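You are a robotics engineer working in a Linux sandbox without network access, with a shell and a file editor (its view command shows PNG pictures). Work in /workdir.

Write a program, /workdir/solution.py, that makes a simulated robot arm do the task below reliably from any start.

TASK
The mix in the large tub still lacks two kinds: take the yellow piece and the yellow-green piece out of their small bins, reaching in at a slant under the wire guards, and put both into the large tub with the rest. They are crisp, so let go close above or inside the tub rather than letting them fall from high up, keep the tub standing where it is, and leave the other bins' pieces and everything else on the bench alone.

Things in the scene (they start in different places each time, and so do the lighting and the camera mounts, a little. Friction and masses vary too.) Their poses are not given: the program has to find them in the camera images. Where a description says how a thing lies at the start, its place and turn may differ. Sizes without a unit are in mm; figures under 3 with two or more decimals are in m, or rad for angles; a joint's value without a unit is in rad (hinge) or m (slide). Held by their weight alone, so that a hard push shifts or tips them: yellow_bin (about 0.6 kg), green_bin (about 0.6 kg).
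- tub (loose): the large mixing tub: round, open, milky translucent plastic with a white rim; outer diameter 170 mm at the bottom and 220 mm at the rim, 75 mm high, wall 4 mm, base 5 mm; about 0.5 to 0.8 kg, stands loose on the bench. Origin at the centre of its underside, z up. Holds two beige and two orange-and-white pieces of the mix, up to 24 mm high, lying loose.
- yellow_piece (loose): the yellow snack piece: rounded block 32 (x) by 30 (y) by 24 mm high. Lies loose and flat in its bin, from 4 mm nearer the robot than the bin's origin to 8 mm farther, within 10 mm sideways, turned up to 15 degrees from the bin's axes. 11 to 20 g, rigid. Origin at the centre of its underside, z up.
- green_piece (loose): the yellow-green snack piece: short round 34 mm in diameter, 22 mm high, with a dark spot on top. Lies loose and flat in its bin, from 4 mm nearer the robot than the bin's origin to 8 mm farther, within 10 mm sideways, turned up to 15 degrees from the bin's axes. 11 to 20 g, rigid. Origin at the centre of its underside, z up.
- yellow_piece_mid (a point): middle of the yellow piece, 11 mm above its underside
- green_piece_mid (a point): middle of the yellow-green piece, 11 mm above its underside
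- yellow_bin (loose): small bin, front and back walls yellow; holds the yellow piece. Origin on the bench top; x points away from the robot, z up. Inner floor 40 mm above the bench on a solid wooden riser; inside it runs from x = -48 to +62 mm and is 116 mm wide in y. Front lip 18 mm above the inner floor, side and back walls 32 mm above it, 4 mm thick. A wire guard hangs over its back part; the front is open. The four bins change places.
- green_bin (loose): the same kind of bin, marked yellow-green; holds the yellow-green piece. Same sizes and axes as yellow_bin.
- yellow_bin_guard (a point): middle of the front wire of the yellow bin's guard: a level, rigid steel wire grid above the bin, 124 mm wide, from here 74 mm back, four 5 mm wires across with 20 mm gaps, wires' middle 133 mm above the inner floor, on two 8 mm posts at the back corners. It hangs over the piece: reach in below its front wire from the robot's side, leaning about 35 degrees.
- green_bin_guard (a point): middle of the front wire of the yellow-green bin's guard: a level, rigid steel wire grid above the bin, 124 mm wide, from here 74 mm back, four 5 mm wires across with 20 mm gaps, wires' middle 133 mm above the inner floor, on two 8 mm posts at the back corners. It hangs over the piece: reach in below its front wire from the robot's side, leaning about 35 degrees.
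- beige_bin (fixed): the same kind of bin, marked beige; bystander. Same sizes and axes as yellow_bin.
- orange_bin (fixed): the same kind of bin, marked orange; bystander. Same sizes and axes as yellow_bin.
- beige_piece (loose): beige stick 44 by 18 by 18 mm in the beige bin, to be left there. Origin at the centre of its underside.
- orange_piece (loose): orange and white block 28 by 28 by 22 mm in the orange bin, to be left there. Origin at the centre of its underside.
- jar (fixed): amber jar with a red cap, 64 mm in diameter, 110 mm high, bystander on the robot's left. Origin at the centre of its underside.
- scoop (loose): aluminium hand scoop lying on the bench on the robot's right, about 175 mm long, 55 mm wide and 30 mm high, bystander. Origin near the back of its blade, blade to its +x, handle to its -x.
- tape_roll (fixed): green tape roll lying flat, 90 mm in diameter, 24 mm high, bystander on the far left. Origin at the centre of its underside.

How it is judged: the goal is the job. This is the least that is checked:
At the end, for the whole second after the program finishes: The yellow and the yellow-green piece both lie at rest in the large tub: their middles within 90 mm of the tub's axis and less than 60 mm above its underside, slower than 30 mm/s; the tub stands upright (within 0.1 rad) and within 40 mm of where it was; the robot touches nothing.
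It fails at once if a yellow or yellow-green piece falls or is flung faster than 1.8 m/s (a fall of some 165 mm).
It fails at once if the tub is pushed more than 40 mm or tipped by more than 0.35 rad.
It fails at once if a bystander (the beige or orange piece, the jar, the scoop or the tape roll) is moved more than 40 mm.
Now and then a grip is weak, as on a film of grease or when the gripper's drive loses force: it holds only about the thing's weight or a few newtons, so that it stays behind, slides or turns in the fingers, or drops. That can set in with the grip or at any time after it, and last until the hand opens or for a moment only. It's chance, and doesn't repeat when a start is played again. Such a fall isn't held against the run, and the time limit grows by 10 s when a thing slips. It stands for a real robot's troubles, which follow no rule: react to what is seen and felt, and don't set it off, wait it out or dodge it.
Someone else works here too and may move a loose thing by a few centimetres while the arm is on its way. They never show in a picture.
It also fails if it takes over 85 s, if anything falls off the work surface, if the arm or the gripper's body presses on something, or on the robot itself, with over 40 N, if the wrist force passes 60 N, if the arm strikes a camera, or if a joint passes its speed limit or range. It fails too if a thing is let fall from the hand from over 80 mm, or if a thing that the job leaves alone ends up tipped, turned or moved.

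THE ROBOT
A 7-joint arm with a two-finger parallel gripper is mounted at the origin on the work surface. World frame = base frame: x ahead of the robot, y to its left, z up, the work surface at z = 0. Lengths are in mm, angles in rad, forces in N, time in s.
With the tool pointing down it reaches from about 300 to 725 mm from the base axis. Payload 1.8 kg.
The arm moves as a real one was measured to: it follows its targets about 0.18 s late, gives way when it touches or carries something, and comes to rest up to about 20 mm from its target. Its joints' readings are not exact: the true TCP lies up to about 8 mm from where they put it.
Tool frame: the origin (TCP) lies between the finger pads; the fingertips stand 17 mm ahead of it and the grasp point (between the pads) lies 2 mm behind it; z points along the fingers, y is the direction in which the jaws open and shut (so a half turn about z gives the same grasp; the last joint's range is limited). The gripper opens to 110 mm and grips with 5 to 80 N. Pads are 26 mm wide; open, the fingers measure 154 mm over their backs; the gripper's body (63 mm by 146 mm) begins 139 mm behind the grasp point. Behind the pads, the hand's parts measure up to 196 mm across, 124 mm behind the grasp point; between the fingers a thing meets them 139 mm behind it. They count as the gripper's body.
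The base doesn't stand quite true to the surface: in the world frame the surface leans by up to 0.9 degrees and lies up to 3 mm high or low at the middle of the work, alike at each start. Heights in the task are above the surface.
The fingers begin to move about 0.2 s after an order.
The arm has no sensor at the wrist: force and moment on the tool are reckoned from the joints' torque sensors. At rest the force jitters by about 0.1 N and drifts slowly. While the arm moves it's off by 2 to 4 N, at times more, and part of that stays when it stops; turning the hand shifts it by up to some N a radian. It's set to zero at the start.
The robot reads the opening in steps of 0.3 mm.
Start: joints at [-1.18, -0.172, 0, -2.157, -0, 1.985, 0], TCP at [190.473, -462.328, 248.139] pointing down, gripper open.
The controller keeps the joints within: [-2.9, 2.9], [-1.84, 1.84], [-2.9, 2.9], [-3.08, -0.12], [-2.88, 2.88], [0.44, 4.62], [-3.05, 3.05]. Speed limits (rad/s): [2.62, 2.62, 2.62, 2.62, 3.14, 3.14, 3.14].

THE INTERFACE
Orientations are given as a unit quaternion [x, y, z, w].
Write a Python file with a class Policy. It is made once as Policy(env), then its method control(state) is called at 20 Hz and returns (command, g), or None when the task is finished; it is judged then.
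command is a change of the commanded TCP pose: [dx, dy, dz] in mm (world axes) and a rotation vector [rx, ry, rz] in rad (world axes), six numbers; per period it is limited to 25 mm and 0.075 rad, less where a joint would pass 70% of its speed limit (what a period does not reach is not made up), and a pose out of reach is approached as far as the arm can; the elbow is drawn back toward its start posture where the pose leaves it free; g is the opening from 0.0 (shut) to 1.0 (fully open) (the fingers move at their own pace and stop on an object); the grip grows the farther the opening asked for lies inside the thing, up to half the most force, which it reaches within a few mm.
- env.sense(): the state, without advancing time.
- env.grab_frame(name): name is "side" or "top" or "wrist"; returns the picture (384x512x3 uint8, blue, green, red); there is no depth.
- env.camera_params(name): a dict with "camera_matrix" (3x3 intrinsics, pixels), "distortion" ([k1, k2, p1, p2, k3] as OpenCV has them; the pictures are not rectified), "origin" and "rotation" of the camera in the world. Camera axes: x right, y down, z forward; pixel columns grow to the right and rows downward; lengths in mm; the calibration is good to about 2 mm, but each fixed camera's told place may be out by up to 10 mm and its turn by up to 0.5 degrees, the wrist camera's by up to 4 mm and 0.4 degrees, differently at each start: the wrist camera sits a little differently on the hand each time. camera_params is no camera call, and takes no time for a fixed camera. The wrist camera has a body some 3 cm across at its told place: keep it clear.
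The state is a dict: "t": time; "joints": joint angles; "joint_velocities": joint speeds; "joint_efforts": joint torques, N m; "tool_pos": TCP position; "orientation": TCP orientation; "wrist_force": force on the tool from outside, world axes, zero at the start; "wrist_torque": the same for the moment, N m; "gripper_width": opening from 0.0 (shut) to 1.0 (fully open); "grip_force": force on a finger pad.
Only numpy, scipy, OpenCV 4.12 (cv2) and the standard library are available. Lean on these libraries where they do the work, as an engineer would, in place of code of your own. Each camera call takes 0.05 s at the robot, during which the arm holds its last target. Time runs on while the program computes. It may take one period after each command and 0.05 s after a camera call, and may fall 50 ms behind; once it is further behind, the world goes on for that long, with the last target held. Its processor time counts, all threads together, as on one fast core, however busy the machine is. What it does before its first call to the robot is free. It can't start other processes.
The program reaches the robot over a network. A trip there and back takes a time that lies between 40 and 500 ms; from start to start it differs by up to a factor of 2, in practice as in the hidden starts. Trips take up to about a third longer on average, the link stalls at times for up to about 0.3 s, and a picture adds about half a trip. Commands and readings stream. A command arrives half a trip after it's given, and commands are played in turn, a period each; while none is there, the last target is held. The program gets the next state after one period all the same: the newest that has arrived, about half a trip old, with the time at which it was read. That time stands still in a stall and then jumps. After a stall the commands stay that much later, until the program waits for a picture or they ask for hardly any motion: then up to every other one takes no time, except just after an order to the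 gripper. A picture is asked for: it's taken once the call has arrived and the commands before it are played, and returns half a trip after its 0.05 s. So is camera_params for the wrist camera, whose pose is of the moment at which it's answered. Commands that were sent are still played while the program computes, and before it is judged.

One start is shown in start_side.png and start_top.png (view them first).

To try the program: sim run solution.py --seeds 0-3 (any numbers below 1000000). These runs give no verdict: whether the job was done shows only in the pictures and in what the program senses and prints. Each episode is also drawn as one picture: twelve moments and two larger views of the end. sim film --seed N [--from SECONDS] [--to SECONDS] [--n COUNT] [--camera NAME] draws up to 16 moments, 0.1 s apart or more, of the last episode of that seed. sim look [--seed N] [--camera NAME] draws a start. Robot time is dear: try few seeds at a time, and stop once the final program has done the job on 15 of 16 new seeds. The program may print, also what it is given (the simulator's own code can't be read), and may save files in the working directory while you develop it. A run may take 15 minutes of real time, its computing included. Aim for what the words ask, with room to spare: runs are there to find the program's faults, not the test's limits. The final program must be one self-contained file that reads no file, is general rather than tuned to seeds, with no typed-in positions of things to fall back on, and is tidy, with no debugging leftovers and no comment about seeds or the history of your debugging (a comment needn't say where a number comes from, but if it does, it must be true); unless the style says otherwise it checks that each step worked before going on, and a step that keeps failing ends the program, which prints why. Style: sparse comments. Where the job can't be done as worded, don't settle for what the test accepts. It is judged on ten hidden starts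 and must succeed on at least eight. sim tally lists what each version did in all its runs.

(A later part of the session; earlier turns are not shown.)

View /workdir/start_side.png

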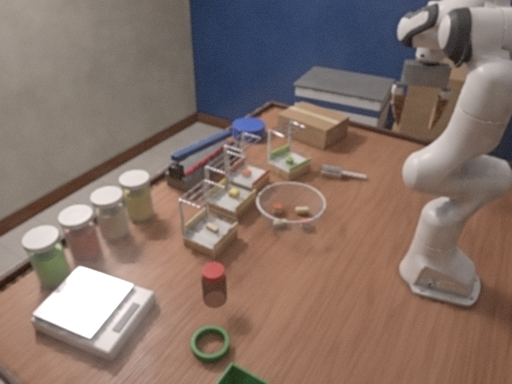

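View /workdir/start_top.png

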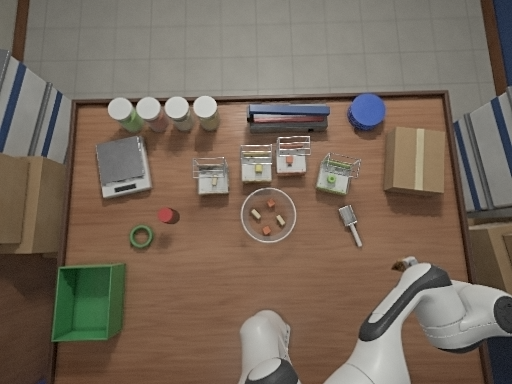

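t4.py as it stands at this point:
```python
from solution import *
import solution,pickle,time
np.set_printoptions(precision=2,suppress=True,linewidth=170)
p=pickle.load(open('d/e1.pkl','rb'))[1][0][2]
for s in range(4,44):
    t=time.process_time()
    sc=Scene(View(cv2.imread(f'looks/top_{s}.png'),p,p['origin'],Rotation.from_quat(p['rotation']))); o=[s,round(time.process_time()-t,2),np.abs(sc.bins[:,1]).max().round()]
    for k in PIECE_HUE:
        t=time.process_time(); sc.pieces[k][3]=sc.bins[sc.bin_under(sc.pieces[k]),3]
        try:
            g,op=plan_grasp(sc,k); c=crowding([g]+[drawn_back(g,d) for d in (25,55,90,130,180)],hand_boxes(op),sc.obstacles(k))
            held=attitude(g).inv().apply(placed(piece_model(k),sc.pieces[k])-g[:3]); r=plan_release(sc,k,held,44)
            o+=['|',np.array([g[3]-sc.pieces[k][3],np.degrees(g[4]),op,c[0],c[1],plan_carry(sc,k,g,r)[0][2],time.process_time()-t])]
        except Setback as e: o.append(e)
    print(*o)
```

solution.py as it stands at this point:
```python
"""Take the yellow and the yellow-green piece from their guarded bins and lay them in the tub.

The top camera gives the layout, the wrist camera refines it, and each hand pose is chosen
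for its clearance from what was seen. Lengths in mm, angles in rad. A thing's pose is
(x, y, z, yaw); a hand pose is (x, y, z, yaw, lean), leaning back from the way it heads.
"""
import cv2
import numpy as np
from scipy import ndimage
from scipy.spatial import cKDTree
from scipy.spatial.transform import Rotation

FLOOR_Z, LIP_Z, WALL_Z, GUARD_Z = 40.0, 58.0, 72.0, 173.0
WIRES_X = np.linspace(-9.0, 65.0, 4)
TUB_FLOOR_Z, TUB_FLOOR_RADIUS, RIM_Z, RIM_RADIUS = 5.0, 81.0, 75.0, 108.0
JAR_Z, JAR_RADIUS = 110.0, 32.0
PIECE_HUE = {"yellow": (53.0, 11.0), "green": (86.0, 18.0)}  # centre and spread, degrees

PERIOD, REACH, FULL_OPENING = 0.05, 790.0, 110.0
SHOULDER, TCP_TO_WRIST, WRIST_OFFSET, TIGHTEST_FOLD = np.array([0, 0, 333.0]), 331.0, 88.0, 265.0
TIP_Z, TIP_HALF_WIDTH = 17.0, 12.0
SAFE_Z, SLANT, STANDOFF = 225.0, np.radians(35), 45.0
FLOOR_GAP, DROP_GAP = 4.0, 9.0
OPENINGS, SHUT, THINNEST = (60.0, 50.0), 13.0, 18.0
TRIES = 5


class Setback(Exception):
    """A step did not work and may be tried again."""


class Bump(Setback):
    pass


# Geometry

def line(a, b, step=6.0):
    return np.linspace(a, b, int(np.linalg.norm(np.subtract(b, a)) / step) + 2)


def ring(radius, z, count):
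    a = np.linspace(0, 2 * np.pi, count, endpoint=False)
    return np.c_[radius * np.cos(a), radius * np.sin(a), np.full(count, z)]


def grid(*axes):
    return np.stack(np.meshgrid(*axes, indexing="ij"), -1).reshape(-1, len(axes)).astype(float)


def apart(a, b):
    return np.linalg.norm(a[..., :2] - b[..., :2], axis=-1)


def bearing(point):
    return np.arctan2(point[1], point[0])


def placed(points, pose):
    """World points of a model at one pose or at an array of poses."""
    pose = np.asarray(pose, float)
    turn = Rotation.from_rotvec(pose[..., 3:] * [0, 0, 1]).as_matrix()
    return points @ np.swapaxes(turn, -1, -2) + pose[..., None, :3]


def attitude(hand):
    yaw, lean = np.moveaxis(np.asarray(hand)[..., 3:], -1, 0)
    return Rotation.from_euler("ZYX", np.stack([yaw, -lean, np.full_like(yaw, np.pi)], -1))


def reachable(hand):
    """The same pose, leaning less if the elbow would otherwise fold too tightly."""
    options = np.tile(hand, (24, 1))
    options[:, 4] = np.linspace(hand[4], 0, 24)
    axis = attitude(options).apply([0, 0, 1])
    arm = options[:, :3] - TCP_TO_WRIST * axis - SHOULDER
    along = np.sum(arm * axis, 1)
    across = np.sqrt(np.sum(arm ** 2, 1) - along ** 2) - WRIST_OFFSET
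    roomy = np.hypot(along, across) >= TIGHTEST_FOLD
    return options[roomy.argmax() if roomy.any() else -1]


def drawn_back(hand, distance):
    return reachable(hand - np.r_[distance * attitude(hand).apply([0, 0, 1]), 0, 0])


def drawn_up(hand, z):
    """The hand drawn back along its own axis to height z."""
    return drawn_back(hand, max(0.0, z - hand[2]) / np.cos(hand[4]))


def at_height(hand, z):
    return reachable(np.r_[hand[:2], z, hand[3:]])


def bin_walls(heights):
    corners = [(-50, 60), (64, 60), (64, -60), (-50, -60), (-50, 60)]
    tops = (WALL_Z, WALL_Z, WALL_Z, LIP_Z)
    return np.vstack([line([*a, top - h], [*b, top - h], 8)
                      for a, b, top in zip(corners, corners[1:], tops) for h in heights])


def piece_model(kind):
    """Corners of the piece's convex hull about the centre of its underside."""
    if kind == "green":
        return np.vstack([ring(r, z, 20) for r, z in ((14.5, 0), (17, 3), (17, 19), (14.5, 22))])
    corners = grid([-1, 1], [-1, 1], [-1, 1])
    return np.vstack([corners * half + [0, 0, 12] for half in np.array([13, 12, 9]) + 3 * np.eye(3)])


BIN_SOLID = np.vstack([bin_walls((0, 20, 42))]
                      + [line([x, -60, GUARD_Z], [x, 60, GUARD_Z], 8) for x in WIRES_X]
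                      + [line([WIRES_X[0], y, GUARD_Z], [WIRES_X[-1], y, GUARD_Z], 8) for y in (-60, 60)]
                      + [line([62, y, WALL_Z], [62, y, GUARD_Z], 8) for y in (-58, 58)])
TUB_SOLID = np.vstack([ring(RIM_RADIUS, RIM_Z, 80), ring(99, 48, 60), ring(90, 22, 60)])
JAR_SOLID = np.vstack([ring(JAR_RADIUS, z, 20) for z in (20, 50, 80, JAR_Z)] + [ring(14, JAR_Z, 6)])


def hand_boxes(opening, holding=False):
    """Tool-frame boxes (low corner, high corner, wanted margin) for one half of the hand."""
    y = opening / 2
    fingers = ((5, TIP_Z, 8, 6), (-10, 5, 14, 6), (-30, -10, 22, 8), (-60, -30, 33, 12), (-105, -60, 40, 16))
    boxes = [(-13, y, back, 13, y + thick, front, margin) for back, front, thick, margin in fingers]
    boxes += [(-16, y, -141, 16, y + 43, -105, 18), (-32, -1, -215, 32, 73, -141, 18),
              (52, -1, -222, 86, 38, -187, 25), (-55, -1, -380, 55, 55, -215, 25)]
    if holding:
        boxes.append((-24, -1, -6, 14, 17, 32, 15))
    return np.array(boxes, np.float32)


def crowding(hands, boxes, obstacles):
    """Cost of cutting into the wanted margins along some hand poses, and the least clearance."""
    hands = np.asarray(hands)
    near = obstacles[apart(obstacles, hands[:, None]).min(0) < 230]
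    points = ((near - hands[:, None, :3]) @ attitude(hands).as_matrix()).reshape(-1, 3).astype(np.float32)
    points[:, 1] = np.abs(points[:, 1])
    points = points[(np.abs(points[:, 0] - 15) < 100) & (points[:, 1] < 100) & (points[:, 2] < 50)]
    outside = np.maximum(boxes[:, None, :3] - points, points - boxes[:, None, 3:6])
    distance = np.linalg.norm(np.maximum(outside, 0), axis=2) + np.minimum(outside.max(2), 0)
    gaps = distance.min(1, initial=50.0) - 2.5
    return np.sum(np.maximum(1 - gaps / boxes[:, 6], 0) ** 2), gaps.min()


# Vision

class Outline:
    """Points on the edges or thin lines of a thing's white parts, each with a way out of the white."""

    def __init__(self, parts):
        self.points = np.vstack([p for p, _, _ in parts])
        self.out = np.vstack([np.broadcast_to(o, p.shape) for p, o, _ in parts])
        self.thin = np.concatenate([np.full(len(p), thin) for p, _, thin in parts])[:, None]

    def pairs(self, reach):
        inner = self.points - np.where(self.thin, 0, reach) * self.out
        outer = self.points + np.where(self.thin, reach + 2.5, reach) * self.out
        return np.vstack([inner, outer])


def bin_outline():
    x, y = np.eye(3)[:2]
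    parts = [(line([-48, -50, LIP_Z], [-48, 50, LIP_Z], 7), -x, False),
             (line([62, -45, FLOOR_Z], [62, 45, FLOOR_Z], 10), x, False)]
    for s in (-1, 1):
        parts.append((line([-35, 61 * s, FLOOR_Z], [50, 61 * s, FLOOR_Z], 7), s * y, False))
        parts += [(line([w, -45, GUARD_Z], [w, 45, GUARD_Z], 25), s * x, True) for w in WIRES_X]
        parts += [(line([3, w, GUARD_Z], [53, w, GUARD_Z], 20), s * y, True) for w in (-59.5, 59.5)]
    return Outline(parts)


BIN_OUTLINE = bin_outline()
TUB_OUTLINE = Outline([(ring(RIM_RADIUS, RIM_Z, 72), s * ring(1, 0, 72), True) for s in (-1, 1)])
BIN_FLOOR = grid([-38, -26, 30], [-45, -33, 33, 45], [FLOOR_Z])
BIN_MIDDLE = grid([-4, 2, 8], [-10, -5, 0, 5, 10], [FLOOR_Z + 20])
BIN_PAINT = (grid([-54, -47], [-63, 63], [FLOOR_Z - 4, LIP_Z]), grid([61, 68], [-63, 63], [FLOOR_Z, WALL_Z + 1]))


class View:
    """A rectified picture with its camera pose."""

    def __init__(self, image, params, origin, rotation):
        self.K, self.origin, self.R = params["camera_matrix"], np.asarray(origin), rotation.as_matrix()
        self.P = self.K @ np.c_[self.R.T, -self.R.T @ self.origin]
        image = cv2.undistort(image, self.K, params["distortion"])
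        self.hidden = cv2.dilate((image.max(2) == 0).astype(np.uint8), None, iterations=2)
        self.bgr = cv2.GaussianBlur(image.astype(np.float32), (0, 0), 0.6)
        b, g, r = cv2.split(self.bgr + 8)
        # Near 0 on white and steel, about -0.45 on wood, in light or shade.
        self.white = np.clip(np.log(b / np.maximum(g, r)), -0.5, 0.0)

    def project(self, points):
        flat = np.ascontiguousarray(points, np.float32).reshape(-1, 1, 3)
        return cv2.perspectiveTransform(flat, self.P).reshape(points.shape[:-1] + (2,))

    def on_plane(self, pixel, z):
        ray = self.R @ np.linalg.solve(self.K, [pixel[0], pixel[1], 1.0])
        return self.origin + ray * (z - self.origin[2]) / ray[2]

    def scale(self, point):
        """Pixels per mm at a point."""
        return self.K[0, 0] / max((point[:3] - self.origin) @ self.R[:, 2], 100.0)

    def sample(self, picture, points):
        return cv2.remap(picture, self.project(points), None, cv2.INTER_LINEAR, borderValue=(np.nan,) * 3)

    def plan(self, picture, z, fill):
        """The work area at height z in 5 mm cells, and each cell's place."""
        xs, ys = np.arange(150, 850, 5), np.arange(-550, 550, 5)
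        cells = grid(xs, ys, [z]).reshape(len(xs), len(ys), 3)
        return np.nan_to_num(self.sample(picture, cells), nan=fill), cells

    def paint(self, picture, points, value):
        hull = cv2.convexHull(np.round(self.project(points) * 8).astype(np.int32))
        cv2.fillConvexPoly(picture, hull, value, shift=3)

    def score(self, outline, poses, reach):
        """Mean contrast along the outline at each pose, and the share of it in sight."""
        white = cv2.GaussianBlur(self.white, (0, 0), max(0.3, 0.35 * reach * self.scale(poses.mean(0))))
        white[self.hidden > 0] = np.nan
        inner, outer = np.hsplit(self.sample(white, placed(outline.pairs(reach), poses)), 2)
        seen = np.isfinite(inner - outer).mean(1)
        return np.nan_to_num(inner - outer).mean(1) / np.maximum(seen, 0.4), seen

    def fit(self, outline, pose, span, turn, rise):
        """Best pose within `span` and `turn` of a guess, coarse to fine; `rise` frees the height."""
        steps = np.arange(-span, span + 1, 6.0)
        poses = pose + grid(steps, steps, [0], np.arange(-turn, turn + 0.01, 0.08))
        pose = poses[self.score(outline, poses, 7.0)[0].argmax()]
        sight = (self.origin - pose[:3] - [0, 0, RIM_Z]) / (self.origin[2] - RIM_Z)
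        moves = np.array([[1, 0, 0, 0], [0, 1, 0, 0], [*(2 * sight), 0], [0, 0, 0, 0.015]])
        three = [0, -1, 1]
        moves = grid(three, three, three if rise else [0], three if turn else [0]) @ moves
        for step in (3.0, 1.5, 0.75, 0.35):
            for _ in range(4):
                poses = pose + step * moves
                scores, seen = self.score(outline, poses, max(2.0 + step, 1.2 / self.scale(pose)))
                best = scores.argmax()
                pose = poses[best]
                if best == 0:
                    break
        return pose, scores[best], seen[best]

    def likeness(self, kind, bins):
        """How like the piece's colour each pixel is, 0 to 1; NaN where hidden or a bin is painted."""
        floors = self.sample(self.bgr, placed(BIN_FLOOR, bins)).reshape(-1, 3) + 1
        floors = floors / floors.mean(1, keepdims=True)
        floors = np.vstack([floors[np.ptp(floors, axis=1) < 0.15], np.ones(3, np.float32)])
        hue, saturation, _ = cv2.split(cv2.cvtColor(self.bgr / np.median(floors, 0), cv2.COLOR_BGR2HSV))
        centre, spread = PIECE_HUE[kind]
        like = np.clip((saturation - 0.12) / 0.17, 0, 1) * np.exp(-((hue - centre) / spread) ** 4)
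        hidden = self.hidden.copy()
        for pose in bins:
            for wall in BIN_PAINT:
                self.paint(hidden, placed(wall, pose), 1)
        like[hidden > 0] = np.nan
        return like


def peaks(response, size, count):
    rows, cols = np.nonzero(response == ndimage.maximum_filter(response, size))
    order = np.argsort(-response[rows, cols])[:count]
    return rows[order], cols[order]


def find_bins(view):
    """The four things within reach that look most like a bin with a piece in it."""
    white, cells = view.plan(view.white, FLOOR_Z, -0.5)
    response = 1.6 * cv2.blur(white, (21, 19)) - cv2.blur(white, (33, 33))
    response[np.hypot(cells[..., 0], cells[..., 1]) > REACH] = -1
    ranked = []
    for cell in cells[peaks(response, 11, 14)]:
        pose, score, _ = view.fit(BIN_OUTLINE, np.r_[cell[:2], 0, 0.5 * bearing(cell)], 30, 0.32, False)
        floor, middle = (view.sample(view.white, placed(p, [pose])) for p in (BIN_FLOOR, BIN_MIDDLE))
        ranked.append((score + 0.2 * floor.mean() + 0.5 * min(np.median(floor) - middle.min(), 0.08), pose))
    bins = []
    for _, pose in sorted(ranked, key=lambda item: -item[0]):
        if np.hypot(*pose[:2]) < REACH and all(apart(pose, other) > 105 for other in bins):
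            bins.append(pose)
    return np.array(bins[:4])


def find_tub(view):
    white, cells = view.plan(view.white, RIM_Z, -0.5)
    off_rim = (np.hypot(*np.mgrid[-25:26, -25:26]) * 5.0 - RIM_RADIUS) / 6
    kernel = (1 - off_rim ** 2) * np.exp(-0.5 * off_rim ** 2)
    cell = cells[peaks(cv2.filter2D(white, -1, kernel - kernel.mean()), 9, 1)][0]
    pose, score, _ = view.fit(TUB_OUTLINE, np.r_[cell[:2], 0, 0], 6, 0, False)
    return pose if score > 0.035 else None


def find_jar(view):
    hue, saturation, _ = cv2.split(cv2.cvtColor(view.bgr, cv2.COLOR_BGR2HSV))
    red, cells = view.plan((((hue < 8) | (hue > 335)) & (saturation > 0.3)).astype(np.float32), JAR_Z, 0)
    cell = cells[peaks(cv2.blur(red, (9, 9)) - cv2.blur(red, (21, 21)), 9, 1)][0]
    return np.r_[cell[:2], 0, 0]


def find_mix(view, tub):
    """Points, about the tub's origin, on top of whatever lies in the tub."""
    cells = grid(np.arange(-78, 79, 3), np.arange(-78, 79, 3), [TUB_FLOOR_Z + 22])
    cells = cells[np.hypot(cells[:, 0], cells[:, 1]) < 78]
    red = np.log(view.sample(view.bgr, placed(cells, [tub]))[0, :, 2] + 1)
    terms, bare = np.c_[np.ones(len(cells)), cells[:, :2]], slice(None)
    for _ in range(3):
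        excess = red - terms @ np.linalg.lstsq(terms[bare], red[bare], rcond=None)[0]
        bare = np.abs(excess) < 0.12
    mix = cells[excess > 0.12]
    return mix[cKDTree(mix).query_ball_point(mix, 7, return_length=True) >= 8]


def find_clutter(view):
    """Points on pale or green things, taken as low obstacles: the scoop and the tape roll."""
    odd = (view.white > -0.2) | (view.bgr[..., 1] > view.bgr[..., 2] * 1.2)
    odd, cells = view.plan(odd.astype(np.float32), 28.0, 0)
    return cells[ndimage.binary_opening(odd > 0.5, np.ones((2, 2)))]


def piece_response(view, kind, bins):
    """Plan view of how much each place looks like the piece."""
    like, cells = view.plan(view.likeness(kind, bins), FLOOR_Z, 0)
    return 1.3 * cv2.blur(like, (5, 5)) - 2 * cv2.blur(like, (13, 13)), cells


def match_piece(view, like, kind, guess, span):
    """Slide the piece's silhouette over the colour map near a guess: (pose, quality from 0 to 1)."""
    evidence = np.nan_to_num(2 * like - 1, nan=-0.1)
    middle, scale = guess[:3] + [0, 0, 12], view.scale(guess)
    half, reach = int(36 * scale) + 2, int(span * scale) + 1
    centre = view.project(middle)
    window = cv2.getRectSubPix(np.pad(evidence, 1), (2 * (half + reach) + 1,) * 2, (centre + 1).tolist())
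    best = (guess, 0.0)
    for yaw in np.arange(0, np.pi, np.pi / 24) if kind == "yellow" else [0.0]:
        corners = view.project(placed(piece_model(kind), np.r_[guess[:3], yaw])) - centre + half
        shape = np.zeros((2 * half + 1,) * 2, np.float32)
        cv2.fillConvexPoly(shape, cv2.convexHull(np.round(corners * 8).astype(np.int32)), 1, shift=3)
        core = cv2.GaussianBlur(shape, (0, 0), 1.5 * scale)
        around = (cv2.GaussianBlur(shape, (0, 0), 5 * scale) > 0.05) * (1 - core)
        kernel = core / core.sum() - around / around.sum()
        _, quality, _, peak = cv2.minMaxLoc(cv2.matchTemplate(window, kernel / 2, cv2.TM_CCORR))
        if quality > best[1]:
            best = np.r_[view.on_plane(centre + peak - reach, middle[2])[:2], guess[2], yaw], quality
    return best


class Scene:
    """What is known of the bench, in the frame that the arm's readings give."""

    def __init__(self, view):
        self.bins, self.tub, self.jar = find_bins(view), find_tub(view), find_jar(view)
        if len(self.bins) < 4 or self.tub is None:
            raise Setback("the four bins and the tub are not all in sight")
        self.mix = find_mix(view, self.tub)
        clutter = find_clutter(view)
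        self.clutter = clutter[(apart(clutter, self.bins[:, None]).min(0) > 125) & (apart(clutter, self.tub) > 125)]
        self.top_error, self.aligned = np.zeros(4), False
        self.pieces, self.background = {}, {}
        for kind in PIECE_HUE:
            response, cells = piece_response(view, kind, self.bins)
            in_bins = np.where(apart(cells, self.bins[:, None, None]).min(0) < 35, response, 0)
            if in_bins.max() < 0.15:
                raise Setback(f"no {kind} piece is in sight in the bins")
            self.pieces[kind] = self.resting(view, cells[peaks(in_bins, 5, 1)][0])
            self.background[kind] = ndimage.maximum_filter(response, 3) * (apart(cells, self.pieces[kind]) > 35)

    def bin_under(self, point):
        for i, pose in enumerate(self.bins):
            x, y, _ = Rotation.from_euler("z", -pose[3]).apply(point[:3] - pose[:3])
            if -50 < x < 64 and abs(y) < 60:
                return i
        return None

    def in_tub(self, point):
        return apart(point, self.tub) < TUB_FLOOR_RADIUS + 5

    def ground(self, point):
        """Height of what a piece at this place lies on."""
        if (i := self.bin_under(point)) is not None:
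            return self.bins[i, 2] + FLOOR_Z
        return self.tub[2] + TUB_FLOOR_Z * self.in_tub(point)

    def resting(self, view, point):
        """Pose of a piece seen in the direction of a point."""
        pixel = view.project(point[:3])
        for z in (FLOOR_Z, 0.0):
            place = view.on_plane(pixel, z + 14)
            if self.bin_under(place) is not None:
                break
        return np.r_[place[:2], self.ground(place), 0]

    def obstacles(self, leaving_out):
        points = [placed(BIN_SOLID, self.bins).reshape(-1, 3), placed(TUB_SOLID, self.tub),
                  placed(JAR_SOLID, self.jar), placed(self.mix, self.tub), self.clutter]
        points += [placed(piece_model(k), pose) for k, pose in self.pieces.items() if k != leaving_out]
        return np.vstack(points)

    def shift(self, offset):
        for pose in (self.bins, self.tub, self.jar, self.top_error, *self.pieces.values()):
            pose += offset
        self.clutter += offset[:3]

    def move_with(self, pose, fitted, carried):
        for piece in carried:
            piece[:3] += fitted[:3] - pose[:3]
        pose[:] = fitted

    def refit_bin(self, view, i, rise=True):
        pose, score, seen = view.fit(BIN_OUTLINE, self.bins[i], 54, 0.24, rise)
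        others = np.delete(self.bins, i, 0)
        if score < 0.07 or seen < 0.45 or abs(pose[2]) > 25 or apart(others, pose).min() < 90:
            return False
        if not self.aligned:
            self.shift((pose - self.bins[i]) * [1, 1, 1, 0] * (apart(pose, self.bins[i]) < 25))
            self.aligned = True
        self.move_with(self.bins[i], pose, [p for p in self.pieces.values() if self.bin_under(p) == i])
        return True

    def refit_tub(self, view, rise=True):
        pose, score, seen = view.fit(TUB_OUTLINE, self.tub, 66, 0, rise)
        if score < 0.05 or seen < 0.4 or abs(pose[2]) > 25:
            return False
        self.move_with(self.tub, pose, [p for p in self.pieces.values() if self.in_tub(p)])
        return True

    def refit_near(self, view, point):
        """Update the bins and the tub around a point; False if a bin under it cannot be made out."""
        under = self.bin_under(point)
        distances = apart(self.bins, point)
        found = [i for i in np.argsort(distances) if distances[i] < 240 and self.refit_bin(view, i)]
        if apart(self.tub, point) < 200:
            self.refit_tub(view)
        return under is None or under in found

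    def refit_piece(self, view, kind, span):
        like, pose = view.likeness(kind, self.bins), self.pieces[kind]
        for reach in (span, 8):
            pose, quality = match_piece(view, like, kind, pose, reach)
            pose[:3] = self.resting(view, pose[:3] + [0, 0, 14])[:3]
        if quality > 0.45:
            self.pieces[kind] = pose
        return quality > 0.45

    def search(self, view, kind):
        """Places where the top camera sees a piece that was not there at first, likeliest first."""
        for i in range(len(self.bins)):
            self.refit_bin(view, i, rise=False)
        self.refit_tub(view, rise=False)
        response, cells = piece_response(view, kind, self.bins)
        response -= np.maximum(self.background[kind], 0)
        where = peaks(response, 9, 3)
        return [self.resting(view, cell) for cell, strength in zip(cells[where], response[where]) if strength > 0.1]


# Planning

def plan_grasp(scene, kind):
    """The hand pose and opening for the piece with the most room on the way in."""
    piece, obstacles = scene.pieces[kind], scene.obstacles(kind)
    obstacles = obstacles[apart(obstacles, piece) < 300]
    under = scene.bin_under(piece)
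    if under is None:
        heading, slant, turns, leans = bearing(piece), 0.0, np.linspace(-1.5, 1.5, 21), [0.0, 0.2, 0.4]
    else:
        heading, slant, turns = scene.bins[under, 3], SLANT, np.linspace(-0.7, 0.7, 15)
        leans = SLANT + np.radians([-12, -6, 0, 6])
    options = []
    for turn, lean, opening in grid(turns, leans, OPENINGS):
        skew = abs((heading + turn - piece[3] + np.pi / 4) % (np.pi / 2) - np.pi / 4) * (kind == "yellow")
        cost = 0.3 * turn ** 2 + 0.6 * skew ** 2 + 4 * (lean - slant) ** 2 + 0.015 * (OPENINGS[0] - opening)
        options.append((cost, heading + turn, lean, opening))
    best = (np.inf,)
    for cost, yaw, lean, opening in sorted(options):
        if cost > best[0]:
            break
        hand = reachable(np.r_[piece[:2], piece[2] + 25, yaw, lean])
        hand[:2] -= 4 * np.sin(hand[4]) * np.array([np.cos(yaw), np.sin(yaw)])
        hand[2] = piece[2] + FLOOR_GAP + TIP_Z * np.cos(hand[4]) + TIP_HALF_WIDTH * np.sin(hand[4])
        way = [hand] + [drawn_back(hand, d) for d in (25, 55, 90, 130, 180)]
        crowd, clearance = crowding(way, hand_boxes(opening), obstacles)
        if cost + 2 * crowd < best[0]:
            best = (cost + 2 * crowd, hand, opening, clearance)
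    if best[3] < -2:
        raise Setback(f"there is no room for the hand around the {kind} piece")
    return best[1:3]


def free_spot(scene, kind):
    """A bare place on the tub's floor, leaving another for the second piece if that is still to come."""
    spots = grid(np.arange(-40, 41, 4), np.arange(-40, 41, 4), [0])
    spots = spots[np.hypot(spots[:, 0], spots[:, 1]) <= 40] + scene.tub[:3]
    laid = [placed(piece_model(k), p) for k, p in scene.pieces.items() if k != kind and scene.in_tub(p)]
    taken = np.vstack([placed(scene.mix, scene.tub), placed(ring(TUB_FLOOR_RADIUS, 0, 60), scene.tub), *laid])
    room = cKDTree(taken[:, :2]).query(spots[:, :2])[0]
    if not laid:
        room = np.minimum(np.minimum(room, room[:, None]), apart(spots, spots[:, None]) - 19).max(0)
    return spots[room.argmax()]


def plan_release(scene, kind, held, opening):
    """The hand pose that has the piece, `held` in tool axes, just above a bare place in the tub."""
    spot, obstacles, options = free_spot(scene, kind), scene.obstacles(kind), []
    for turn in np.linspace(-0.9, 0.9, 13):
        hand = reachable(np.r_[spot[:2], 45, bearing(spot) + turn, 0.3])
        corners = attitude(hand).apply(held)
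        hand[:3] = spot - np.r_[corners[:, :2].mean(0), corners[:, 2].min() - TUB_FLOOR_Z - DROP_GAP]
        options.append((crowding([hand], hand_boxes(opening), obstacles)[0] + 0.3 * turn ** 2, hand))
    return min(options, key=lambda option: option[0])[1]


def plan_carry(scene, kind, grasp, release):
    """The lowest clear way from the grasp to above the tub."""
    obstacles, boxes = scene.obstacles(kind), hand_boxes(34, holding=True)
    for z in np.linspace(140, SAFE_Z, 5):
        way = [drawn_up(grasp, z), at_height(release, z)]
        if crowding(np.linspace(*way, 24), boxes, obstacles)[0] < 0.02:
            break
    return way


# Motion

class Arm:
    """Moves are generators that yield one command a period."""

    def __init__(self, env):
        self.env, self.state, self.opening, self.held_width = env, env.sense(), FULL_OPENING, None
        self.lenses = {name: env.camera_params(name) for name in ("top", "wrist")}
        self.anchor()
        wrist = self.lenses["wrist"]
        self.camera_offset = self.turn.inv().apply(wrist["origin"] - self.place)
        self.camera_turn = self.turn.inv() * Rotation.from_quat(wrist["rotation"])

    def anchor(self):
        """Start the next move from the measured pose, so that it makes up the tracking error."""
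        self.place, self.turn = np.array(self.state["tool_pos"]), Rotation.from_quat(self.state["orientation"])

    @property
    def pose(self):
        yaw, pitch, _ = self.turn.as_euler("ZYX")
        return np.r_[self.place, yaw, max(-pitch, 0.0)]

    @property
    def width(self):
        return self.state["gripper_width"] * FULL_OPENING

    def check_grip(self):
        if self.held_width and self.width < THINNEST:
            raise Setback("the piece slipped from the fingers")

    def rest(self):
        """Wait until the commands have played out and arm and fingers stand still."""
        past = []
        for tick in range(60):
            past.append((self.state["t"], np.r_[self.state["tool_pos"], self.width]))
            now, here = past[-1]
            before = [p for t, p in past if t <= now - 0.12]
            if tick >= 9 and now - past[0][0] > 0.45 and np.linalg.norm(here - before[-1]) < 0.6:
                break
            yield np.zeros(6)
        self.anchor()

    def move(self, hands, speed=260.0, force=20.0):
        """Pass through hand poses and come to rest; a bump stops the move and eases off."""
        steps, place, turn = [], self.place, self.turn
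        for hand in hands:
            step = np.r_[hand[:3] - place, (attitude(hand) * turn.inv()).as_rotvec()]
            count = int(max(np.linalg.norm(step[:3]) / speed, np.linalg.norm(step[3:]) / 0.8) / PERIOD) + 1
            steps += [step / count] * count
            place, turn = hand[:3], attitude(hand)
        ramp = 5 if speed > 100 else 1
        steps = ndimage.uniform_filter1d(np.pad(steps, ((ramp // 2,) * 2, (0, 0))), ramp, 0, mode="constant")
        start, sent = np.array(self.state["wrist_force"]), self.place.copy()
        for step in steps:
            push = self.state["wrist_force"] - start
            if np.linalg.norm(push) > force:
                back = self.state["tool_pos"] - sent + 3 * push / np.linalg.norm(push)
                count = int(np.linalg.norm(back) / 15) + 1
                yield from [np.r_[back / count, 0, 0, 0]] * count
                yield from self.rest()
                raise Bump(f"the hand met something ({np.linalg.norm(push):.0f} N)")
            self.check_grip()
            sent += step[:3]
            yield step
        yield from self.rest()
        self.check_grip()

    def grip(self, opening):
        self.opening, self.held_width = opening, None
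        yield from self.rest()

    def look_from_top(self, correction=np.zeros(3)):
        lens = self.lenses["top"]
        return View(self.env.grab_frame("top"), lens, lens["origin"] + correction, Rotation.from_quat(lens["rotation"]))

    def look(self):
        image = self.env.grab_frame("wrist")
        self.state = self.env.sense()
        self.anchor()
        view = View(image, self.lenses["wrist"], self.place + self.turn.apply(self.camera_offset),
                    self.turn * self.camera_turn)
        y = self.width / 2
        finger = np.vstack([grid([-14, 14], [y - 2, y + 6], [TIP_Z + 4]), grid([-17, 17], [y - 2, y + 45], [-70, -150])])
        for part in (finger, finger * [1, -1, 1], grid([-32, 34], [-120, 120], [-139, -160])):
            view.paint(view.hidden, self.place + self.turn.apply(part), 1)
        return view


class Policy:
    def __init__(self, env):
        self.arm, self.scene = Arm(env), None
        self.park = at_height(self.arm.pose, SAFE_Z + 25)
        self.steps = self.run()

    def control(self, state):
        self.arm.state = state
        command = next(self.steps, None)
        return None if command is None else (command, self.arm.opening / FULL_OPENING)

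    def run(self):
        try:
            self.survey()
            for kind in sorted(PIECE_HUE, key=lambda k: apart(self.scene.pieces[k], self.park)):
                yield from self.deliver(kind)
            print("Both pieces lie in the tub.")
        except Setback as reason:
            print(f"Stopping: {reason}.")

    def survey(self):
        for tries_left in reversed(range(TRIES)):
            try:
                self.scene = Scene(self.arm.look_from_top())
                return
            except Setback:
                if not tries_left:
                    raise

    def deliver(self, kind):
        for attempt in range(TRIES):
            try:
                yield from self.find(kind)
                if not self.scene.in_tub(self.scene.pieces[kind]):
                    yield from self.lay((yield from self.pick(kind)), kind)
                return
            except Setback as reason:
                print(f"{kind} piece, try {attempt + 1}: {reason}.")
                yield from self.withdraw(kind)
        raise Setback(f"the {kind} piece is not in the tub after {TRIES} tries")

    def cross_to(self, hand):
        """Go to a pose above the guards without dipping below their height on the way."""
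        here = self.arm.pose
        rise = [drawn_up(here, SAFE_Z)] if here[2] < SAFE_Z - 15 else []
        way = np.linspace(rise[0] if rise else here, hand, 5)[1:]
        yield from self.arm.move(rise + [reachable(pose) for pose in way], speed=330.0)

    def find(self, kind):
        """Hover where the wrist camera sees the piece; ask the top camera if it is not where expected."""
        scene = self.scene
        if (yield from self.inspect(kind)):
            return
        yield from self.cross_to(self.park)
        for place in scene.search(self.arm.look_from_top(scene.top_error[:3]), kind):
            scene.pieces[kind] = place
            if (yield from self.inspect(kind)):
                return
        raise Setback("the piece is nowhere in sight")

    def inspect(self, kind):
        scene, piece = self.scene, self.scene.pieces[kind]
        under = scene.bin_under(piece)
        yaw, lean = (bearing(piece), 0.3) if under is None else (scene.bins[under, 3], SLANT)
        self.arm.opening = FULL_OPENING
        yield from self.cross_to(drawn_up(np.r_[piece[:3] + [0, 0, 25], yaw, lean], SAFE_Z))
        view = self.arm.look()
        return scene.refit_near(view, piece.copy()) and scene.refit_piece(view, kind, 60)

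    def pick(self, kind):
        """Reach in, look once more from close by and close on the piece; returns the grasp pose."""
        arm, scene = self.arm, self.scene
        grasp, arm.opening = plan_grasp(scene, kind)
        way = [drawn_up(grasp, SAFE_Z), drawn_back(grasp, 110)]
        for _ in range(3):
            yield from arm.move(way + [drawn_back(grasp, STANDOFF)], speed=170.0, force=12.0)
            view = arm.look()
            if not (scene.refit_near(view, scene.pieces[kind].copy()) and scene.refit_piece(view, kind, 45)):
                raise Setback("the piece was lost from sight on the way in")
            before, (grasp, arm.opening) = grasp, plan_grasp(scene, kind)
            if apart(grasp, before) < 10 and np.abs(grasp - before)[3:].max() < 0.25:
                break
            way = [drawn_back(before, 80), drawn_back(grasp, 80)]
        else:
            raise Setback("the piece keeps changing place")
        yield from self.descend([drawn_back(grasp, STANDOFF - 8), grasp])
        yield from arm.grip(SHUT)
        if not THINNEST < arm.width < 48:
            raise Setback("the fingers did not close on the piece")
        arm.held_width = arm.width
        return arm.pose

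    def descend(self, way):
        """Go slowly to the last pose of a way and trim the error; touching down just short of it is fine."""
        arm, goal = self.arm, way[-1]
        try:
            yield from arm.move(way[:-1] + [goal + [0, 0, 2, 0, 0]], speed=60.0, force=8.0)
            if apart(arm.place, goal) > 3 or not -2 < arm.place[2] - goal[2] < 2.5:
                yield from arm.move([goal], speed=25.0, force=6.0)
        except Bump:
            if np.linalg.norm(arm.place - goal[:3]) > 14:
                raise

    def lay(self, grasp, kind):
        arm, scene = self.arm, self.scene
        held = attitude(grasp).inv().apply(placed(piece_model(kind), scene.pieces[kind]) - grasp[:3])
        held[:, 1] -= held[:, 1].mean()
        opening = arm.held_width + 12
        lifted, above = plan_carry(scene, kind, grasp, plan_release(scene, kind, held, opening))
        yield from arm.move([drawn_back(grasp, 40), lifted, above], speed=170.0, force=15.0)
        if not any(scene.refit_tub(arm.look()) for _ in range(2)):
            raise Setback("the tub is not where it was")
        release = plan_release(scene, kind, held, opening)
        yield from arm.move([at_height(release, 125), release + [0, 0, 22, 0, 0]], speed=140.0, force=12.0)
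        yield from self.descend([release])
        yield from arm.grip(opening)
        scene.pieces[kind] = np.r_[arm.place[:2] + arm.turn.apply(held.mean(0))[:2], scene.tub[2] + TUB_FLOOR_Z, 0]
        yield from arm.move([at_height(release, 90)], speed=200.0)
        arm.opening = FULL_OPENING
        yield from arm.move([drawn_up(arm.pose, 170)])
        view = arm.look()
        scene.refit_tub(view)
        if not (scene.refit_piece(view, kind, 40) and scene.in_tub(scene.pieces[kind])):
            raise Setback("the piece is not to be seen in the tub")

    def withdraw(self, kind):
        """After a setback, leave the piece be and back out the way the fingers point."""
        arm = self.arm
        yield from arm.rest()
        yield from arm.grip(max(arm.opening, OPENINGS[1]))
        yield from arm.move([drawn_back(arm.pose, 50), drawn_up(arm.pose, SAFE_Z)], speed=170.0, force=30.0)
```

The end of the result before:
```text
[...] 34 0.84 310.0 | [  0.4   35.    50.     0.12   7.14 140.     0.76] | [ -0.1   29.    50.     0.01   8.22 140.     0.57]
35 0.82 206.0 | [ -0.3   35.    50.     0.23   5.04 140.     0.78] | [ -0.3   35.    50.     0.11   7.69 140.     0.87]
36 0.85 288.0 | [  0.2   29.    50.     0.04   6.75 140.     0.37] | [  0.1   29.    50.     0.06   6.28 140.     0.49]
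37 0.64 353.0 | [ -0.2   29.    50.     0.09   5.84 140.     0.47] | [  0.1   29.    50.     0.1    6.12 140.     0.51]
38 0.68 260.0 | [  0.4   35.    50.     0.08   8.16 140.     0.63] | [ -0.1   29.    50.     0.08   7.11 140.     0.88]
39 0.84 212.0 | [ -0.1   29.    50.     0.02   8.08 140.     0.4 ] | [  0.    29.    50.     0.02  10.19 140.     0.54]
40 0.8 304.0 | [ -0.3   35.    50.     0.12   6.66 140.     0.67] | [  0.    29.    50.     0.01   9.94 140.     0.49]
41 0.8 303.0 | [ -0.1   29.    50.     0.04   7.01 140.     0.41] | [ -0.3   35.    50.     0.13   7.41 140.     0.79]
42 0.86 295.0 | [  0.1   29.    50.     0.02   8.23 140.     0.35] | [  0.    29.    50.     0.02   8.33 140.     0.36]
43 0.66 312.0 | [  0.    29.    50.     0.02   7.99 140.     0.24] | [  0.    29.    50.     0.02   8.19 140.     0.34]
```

```bash
cd /workdir; python3 - <<'E'
s=open('solution.py').read()
s=s.replace("fingers = ((5, TIP_Z, 8, 6), (-10, 5, 14, 6), (-30, -10, 22, 8), (-60, -30, 33, 12), (-105, -60, 40, 16))","fingers = ((0, TIP_Z, 8, 5), (-15, 0, 14, 5), (-30, -15, 19, 5), (-48, -30, 26, 6), (-70, -48, 35, 10),\n               (-105, -70, 40, 15))")
s=s.replace("(60.0, 50.0)","(58.0, 50.0)").replace("4 * (lean - slant)","8 * (lean - slant)").replace("0.015 * (OPEN","0.02 * (OPEN").replace("cost = 0.3 * turn ** 2 + 0.6","cost = 0.6 * turn ** 2 + 0.6")
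open('solution.py','w').write(s)
E
OMP_NUM_THREADS=1 python3 t4.py; python3 mkdbg.py; time sim run dbg.py --seeds 0
```

```text
4 0.6 259.0 | [  0.1   35.    58.     0.     5.61 140.     0.05] | [  0.1   29.    58.     0.17   7.32 225.     0.65]
5 0.81 330.0 | [ -0.2   35.    58.     0.     5.62 140.     0.09] | [ -0.3   41.    58.     0.01   4.58 140.     0.17]
6 0.62 307.0 | [ -0.1   35.    58.     0.     8.34 140.     0.07] | [  0.    35.    58.     0.     5.32 140.     0.05]
7 0.66 336.0 | [ -0.1   35.    50.     0.15   4.25 140.     0.46] | [ -0.2   35.    58.     0.     5.94 140.     0.09]
8 0.8 309.0 | [  0.1   35.    58.     0.     5.35 140.     0.07] | [ -0.1   35.    58.     0.     4.76 140.     0.07]
9 0.79 271.0 | [  0.    35.    58.     0.     5.45 140.     0.06] | [  0.    35.    58.     0.     8.31 140.     0.07]
10 0.81 322.0 | [  0.1   35.    50.     0.     5.22 140.     0.19] | [  0.    35.    58.     0.     7.33 140.     0.07]
11 0.85 302.0 | [  0.    35.    58.     0.     8.68 140.     0.07] | [ -0.1   35.    58.     0.     5.64 140.     0.08]
12 0.87 301.0 | [  0.    35.    58.     0.     5.52 140.     0.07] | [  0.    35.    50.     0.06   8.77 225.     0.5 ]
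13 0.79 283.0 | [  0.    35.    58.     0.     8.17 140.     0.07] | [  0.    35.    58.     0.     8.29 140.     0.06]
14 0.8 319.0 | [ -0.1   35.    58.     0.     6.44 140.     0.08] | [  0.2   35.    58.     0.     6.63 140.     0.09]
15 0.76 308.0 | [  0.1   35.    58.     0.01   4.4  140.     0.09] | [  0.    35.    58.     0.     7.7  140.     0.07]
16 0.83 347.0 | [ -0.1   35.    58.     0.     5.37 140.     0.08] | [ -0.1   35.    58.     0.     7.35 140.     0.09]
17 0.62 341.0 | [  0.    35.    58.     0.     7.03 140.     0.04] | [  0.1   35.    50.     0.     5.79 140.     0.16]
18 0.58 314.0 | [  0.    35.    58.     0.     7.01 140.     0.04] | [  0.    23.    50.     0.16   7.26 225.     0.6 ]
19 0.53 292.0 | [  0.2   35.    50.     0.     5.16 140.     0.13] | [ -0.1   35.    58.     0.     6.2  140.     0.05]
20 0.55 285.0 | [  0.    35.    58.     0.     6.55 140.     0.04] | [  0.    35.    58.     0.     8.9  140.     0.04]
21 0.55 318.0 | [  0.    35.    58.     0.     8.8  140.     0.04] | [ -0.1   35.    58.     0.     5.17 140.     0.05]
22 0.54 289.0 | [  0.1   35.    58.     0.     5.24 140.     0.05] | [  0.    35.    58.     0.     6.86 140.     0.04]
23 0.56 326.0 | [  0.    35.    58.     0.     5.25 140.     0.05] | [  0.1   35.    58.     0.     4.66 140.     0.06]
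24 0.6 262.0 | [  0.    35.    58.     0.     6.64 140.     0.04] | [  0.    35.    58.     0.     5.13 140.     0.04]
25 0.53 311.0 | [  0.    35.    58.     0.     7.25 140.     0.04] | [  0.1   35.    58.     0.     5.64 140.     0.05]
26 0.54 280.0 | [  0.3   35.    58.     0.01   4.4  140.     0.11] | [  0.    35.    58.     0.     6.97 140.     0.05]
27 0.59 355.0 | [  0.    35.    58.     0.     6.74 140.     0.04] | [  0.    35.    58.     0.     6.96 140.     0.05]
28 0.52 355.0 | [  0.1   35.    58.     0.     6.25 140.     0.05] | [  0.    35.    58.     0.     7.84 140.     0.05]
29 0.56 350.0 | [  0.1   35.    58.     0.     5.36 140.     0.05] | [  0.    35.    58.     0.     8.93 140.     0.04]
30 0.76 301.0 | [  0.1   35.    50.     0.     4.78 140.     0.12] | [  0.    35.    58.     0.     8.5  140.     0.07]
31 0.84 335.0 | [  0.2   35.    58.     0.01   4.54 140.     0.1 ] | [  0.1   35.    58.     0.     5.78 140.     0.09]
32 0.88 324.0 | [  0.    35.    58.     0.     5.46 140.     0.07] | [  0.    35.    58.     0.     8.97 140.     0.07]
33 0.87 311.0 | [  0.    35.    58.     0.     8.63 140.     0.07] | [  0.2   35.    58.     0.     6.52 140.     0.09]
34 0.6 310.0 | [  0.2   35.    58.     0.01   4.46 140.     0.07] | [  0.    35.    58.     0.     8.89 140.     0.06]
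35 0.66 206.0 | [ -0.3   35.    58.     0.01   4.54 140.     0.13] | [ -0.1   35.    58.     0.     4.83 140.     0.09]
36 0.81 288.0 | [  0.1   35.    58.     0.     5.49 140.     0.08] | [  0.1   35.    58.     0.     6.06 140.     0.08]
37 0.85 353.0 | [ -0.1   35.    58.     0.01   4.58 140.     0.09] | [  0.1   35.    58.     0.     6.08 140.     0.08]
38 0.6 260.0 | [  0.2   35.    58.     0.     5.26 140.     0.06] | [ -0.1   35.    58.     0.     6.94 140.     0.07]
39 0.63 212.0 | [  0.    35.    58.     0.     5.92 140.     0.06] | [  0.    35.    58.     0.     8.48 140.     0.06]
40 0.8 304.0 | [ -0.2   35.    58.     0.     5.78 140.     0.09] | [  0.    35.    58.     0.     8.41 140.     0.04]
41 0.53 303.0 | [  0.    35.    58.     0.     4.99 140.     0.04] | [ -0.2   35.    58.     0.     6.69 140.     0.06]
42 0.55 295.0 | [  0.    35.    58.     0.     6.23 140.     0.06] | [  0.    35.    58.     0.     7.33 140.     0.04]
43 0.73 312.0 | [  0.    35.    58.     0.     6.99 140.     0.04] | [  0.    35.    58.     0.     7.19 140.     0.04]
seed 0: ran (55.31 s, 1.07 s of it while the program computed)
  peaks (forces smoothed over 0.04 s; joint_speed as a share of its limit): {'wrist_N': 2.31, 'joint_speed': 0.72}
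  printed:
    3.5   move [534.82 -74.74 225.     0.01   0.61] err [-7.14  0.47 -5.32 -0.02 -0.01] dFmax 6.5 dF [-4.22 -1.81 -3.16] w 109.9 gf 0.0 q4 -2.76
    3.8 fit bin [645.73 -73.61   1.5   -0.02] d [-3.02 -2.51  1.5  -0.03] s 0.15 seen 1.00 cpu 0.08
    3.8 fit bin [697.4  129.18   3.69   0.06] d [-7.44 -0.41  2.19  0.06] s 0.17 seen 0.89 cpu 0.05
    3.8 fit bin [ 648.68 -320.76   -2.38   -0.17] d [34.19 -9.25 -3.88  0.05] s 0.10 seen 0.33 cpu 0.06
    3.8 match_piece yellow [645.78 -76.39  41.5    3.01] q 0.75 cpu 0.03
    3.8 plan_grasp (array([644.22, -76.2 ,  66.31,  -0.12,   0.61]), np.float64(58.0)) clr (np.float32(0.0), np.float32(8.59628)) cpu 0.01
    6.8   move [618.59 -73.11 103.17  -0.12   0.61] err [-5.55  2.34 25.24  0.    0.01] dFmax 2.5 dF [-0.14  0.75 -0.21] w 57.9 gf 0.0 q4 -2.58
    7.1 fit bin [647.53 -72.07  -1.48  -0.03] d [ 1.8   1.54 -2.98 -0.01] s 0.21 seen 0.80 cpu 0.08
    7.1 fit bin [698.74 129.97   5.86   0.05] d [ 1.34  0.79  2.17 -0.01] s 0.24 seen 0.37 cpu 0.07
    7.1 fit bin [ 634.94 -313.25   -3.77   -0.19] d [20.45 -1.74 -5.27  0.03] s 0.09 seen 0.14 cpu 0.05
    7.1 match_piece yellow [647.16 -73.04  38.52   3.01] q 0.77 cpu 0.04
    7.1 plan_grasp (array([644.4 , -72.59,  63.33,  -0.13,   0.61]), np.float64(58.0)) clr (np.float32(0.0), np.float32(8.064088)) cpu 0.01
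    9.3   move [644.4  -72.59  65.33  -0.13   0.61] err [-4.53  1.52 -2.31  0.   -0.01] dFmax 2.2 dF [-0.42 -0.58  1.48] w 57.9 gf 0.0 q4 -2.48
    10.1   move [644.4  -72.59  63.33  -0.13   0.61] err [-0.69  0.1   1.56  0.    0.  ] dFmax 1.0 dF [ 0.26 -0.67  0.05] w 57.9 gf 0.0 q4 -2.48
    10.7 plan_release [441.95  62.83  45.31   0.74   0.3 ] cpu 0.04
    10.7 plan_carry z 140.0 cpu 0.01
    13.6   move [441.95  62.83 140.     0.74   0.3 ] err [18.   -6.94 -7.64 -0.    0.01] dFmax 3.7 dF [-1.13 -3.07  0.22] w 26.5 gf 40.0 q4 -2.73
    13.9 fit tub [463.13  42.43   6.67   0.  ] d [-1.45 -3.16  5.17  0.  ] s 0.25 seen 0.51 cpu 0.02
    13.9 plan_release [440.31  59.86  50.49   0.88   0.3 ] cpu 0.03
    16.0   move [440.31  59.86  72.49   0.88   0.3 ] err [-9.63  2.27  2.61  0.   -0.  ] dFmax 1.6 dF [-0.59 -0.43 -0.36] w 26.5 gf 40.0 q4 -2.79
    17.4   move [440.31  59.86  52.49   0.88   0.3 ] err [-4.    0.82 -0.15  0.   -0.  ] dFmax 1.4 dF [ 0.75 -0.46 -0.08] w 26.5 gf 40.0 q4 -2.78
    18.2   move [440.31  59.86  50.49   0.88   0.3 ] err [-0.6  -0.21  0.38 -0.   -0.  ] dFmax 1.1 dF [-0.18  0.37  0.03] w 26.5 gf 40.0 q4 -2.77
    20.0   move [440.31  59.86  90.     0.88   0.3 ] err [11.66 -1.41 -4.37  0.02  0.01] dFmax 2.3 dF [0.37 0.79 0.55] w 39.8 gf 0.0 q4 -2.74
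    21.4   move [435.1   36.97 170.     0.9    0.31] err [0.97 3.76 4.53 0.   0.01] dFmax 3.1 dF [-0.64  0.09  0.23] w 109.9 gf 0.0 q4 -2.70
    21.7 fit tub [463.    39.75   5.11   0.  ] d [-0.13 -2.68 -1.57  0.  ] s 0.23 seen 0.51 cpu 0.03
    21.7 match_piece yellow [436.58  49.9   10.11   0.79] q 0.72 cpu 0.05
    24.5   move [591.4  119.64 225.     0.06   0.61] err [-10.78  -6.58  -3.75  -0.    -0.03] dFmax 3.4 dF [ 1.54  2.26 -1.41] w 109.9 gf 0.0 q4 -2.58
    25.0 fit bin [705.27 124.65  -0.76   0.04] d [ 7.87 -4.53 -4.45 -0.02] s 0.17 seen 1.00 cpu 0.06
    25.0 fit bin [649.65 276.36   2.3    0.01] d [-5.18  4.52  0.8   0.02] s 0.24 seen 0.78 cpu 0.06
    25.0 fit bin [645.12 -69.9    7.55  -0.01] d [-2.42  2.17  9.04  0.02] s 0.19 seen 0.41 cpu 0.05
    25.0 match_piece green [710.11 131.77  39.24   0.  ] q 0.79 cpu 0.00
    25.0 plan_grasp (array([707.46, 131.45,  64.05,   0.14,   0.61]), np.float64(58.0)) clr (np.float32(0.0027770558), np.float32(4.736511)) cpu 0.02
    27.4   move [681.91 127.8  100.91   0.14   0.61] err [ 0.32  3.09 -2.35 -0.02 -0.01] dFmax 3.1 dF [-0.   -0.41 -0.7 ] w 57.9 gf 0.0 q4 -2.29
    27.8 fit bin [704.17 134.75  -0.76   0.05] d [-1.1  10.1   0.    0.01] s 0.22 seen 0.75 cpu 0.05
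    27.8 fit bin [649.73 279.02   1.6   -0.01] d [ 0.08  2.66 -0.69 -0.02] s 0.23 seen 0.34 cpu 0.06
    27.8 fit bin [656.6  -29.85  -4.5    0.3 ] d [ 9.07 42.22 -3.02  0.33] s 0.02 seen 0.03 cpu 0.06
    27.8 match_piece green [709.49 132.53  39.24   0.  ] q 0.81 cpu 0.00
    27.8 plan_grasp (array([706.96, 132.22,  64.05,   0.15,   0.61]), np.float64(58.0)) clr (np.float32(0.0), np.float32(5.0888405)) cpu 0.02
    29.8   move [706.96 132.22  66.05   0.15   0.61] err [-3.23 -0.71  0.78 -0.   -0.  ] dFmax 2.1 dF [0.2  0.66 0.07] w 57.9 gf 0.0 q4 -2.23
    30.8   move [706.96 132.22  64.05   0.15   0.61] err [-1.41  0.5   0.29 -0.   -0.  ] dFmax 1.2 dF [ 0.67 -0.07  1.22] w 57.9 gf 0.0 q4 -2.23
    green piece, try 1: the fingers did not close on the piece.
    34.7   move [596.32 114.84 225.     0.15   0.61] err [12.89  3.51 -0.91  0.03  0.02] dFmax 2.1 dF [ 0.22 -0.3   0.61] w 49.9 gf 0.0 q4 -2.54
    36.1   move [596.78 127.29 225.     0.05   0.61] err [-0.68  2.28 -3.03  0.   -0.  ] dFmax 2.2 dF [-1.08 -0.09 -0.06] w 109.9 gf 0.0 q4 -2.54
    36.6 fit bin [704.13 140.77   0.04   0.04] d [-0.03  6.02  0.8  -0.01] s 0.17 seen 1.00 cpu 0.09
    36.6 fit bin [650.46 277.58   0.91   0.01] d [ 0.8   1.22 -1.39  0.  ] s 0.25 seen 0.72 cpu 0.05
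    36.6 fit bin [648.66 -73.25   0.83  -0.02] d [ 1.12 -1.19  2.31  0.  ] s 0.13 seen 0.26 cpu 0.07
    36.6 match_piece green [710.92 129.67  40.04   0.  ] q 0.78 cpu 0.00
    36.6 plan_grasp (array([708.65, 129.8 ,  64.85,  -0.06,   0.61]), np.float64(50.0)) clr (np.float32(0.18439226), np.float32(4.287129)) cpu 0.47
    39.1   move [682.88 131.31 101.71  -0.06   0.61] err [-11.07  -6.73   0.84   0.    -0.02] dFmax 2.5 dF [ 0.97  1.19 -1.57] w 49.9 gf 0.0 q4 -2.22
    39.4 fit bin [703.94 133.9   -1.46   0.04] d [-0.19 -6.87 -1.5   0.  ] s 0.18 seen 0.81 cpu 0.09
    39.4 fit bin [652.05 279.23  -2.18  -0.04] d [ 1.6   1.65 -3.09 -0.05] s 0.18 seen 0.27 cpu 0.08
    39.4 fit bin [678.71 -75.61  -6.72   0.14] d [31.18 -3.54 -5.23  0.16] s 0.05 seen 0.12 cpu 0.08
    39.4 match_piece green [709.81 129.72  38.54   0.  ] q 0.74 cpu 0.00
    39.4 plan_grasp (array([706.99, 129.76,  63.35,   0.04,   0.61]), np.float64(58.0)) clr (np.float32(0.014456662), np.float32(5.2557707)) cpu 0.04
    41.9   move [706.99 129.76  65.35   0.04   0.61] err [ 6.53  2.59  4.01 -0.04  0.01] dFmax 2.3 dF [-0.63  0.23  0.57] w 57.9 gf 0.0 q4 -2.13
    42.9   move [706.99 129.76  63.35   0.04   0.61] err [-0.31  0.09 -0.64 -0.   -0.  ] dFmax 1.8 dF [ 1.48 -0.78  0.88] w 57.9 gf 0.0 q4 -2.17
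    43.5 plan_release [496.05  21.19  47.44   0.94   0.3 ] cpu 0.03
    43.5 plan_carry z 140.00000000000003 cpu 0.01
    46.3   move [496.05  21.19 140.     0.94   0.3 ] err [23.6  10.42 -3.49 -0.1   0.04] dFmax 4.4 dF [-1.76 -3.5   0.33] w 28.3 gf 40.0 q4 -2.52
    46.7 fit tub [463.59  39.83   6.48   0.  ] d [0.59 0.08 1.37 0.  ] s 0.25 seen 0.43 cpu 0.03
    46.7 plan_release [496.65  21.27  48.81   0.94   0.3 ] cpu 0.02
    48.4   move [496.65  21.27  70.81   0.94   0.3 ] err [-12.57  -1.2    1.39   0.01  -0.02] dFmax 2.4 dF [ 0.2  -1.36  0.67] w 28.3 gf 40.0 q4 -2.57
    49.4   move [496.65  21.27  50.81   0.94   0.3 ] err [-4.79  0.38  0.8  -0.    0.  ] dFmax 1.8 dF [-0.48  1.12  0.8 ] w 28.3 gf 40.0 q4 -2.57
    50.4   move [496.65  21.27  48.81   0.94   0.3 ] err [ 0.4  -0.09  1.93 -0.    0.  ] dFmax 1.0 dF [ 0.36 -0.49 -0.36] w 28.3 gf 40.0 q4 -2.56
    52.1   move [496.65  21.27  90.     0.94   0.3 ] err [12.92 -0.15 -3.46  0.02  0.02] dFmax 3.0 dF [-0.61 -1.21 -2.35] w 40.3 gf 0.0 q4 -2.53
    53.4   move [493.7   -1.7  170.     0.96   0.32] err [0.91 1.56 4.42 0.   0.01] dFmax 3.7 dF [1.   1.64 2.02] w 109.9 gf 0.0 q4 -2.49
    53.7 fit tub [462.74  38.54   4.23   0.  ] d [-0.85 -1.29 -2.25  0.  ] s 0.22 seen 0.62 cpu 0.03
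    53.7 match_piece green [492.19  11.54   9.23   0.  ] q 0.81 cpu 0.00
    Both pieces lie in the tub.
    saved d/r_1799221734446.pkl q4min -2.7863744863614737
seed 0 drawn, picture: /workdir/pics/film_4_0.png
1 run

real	1m49.110s
user	0m0.041s
sys	0m0.021s
```

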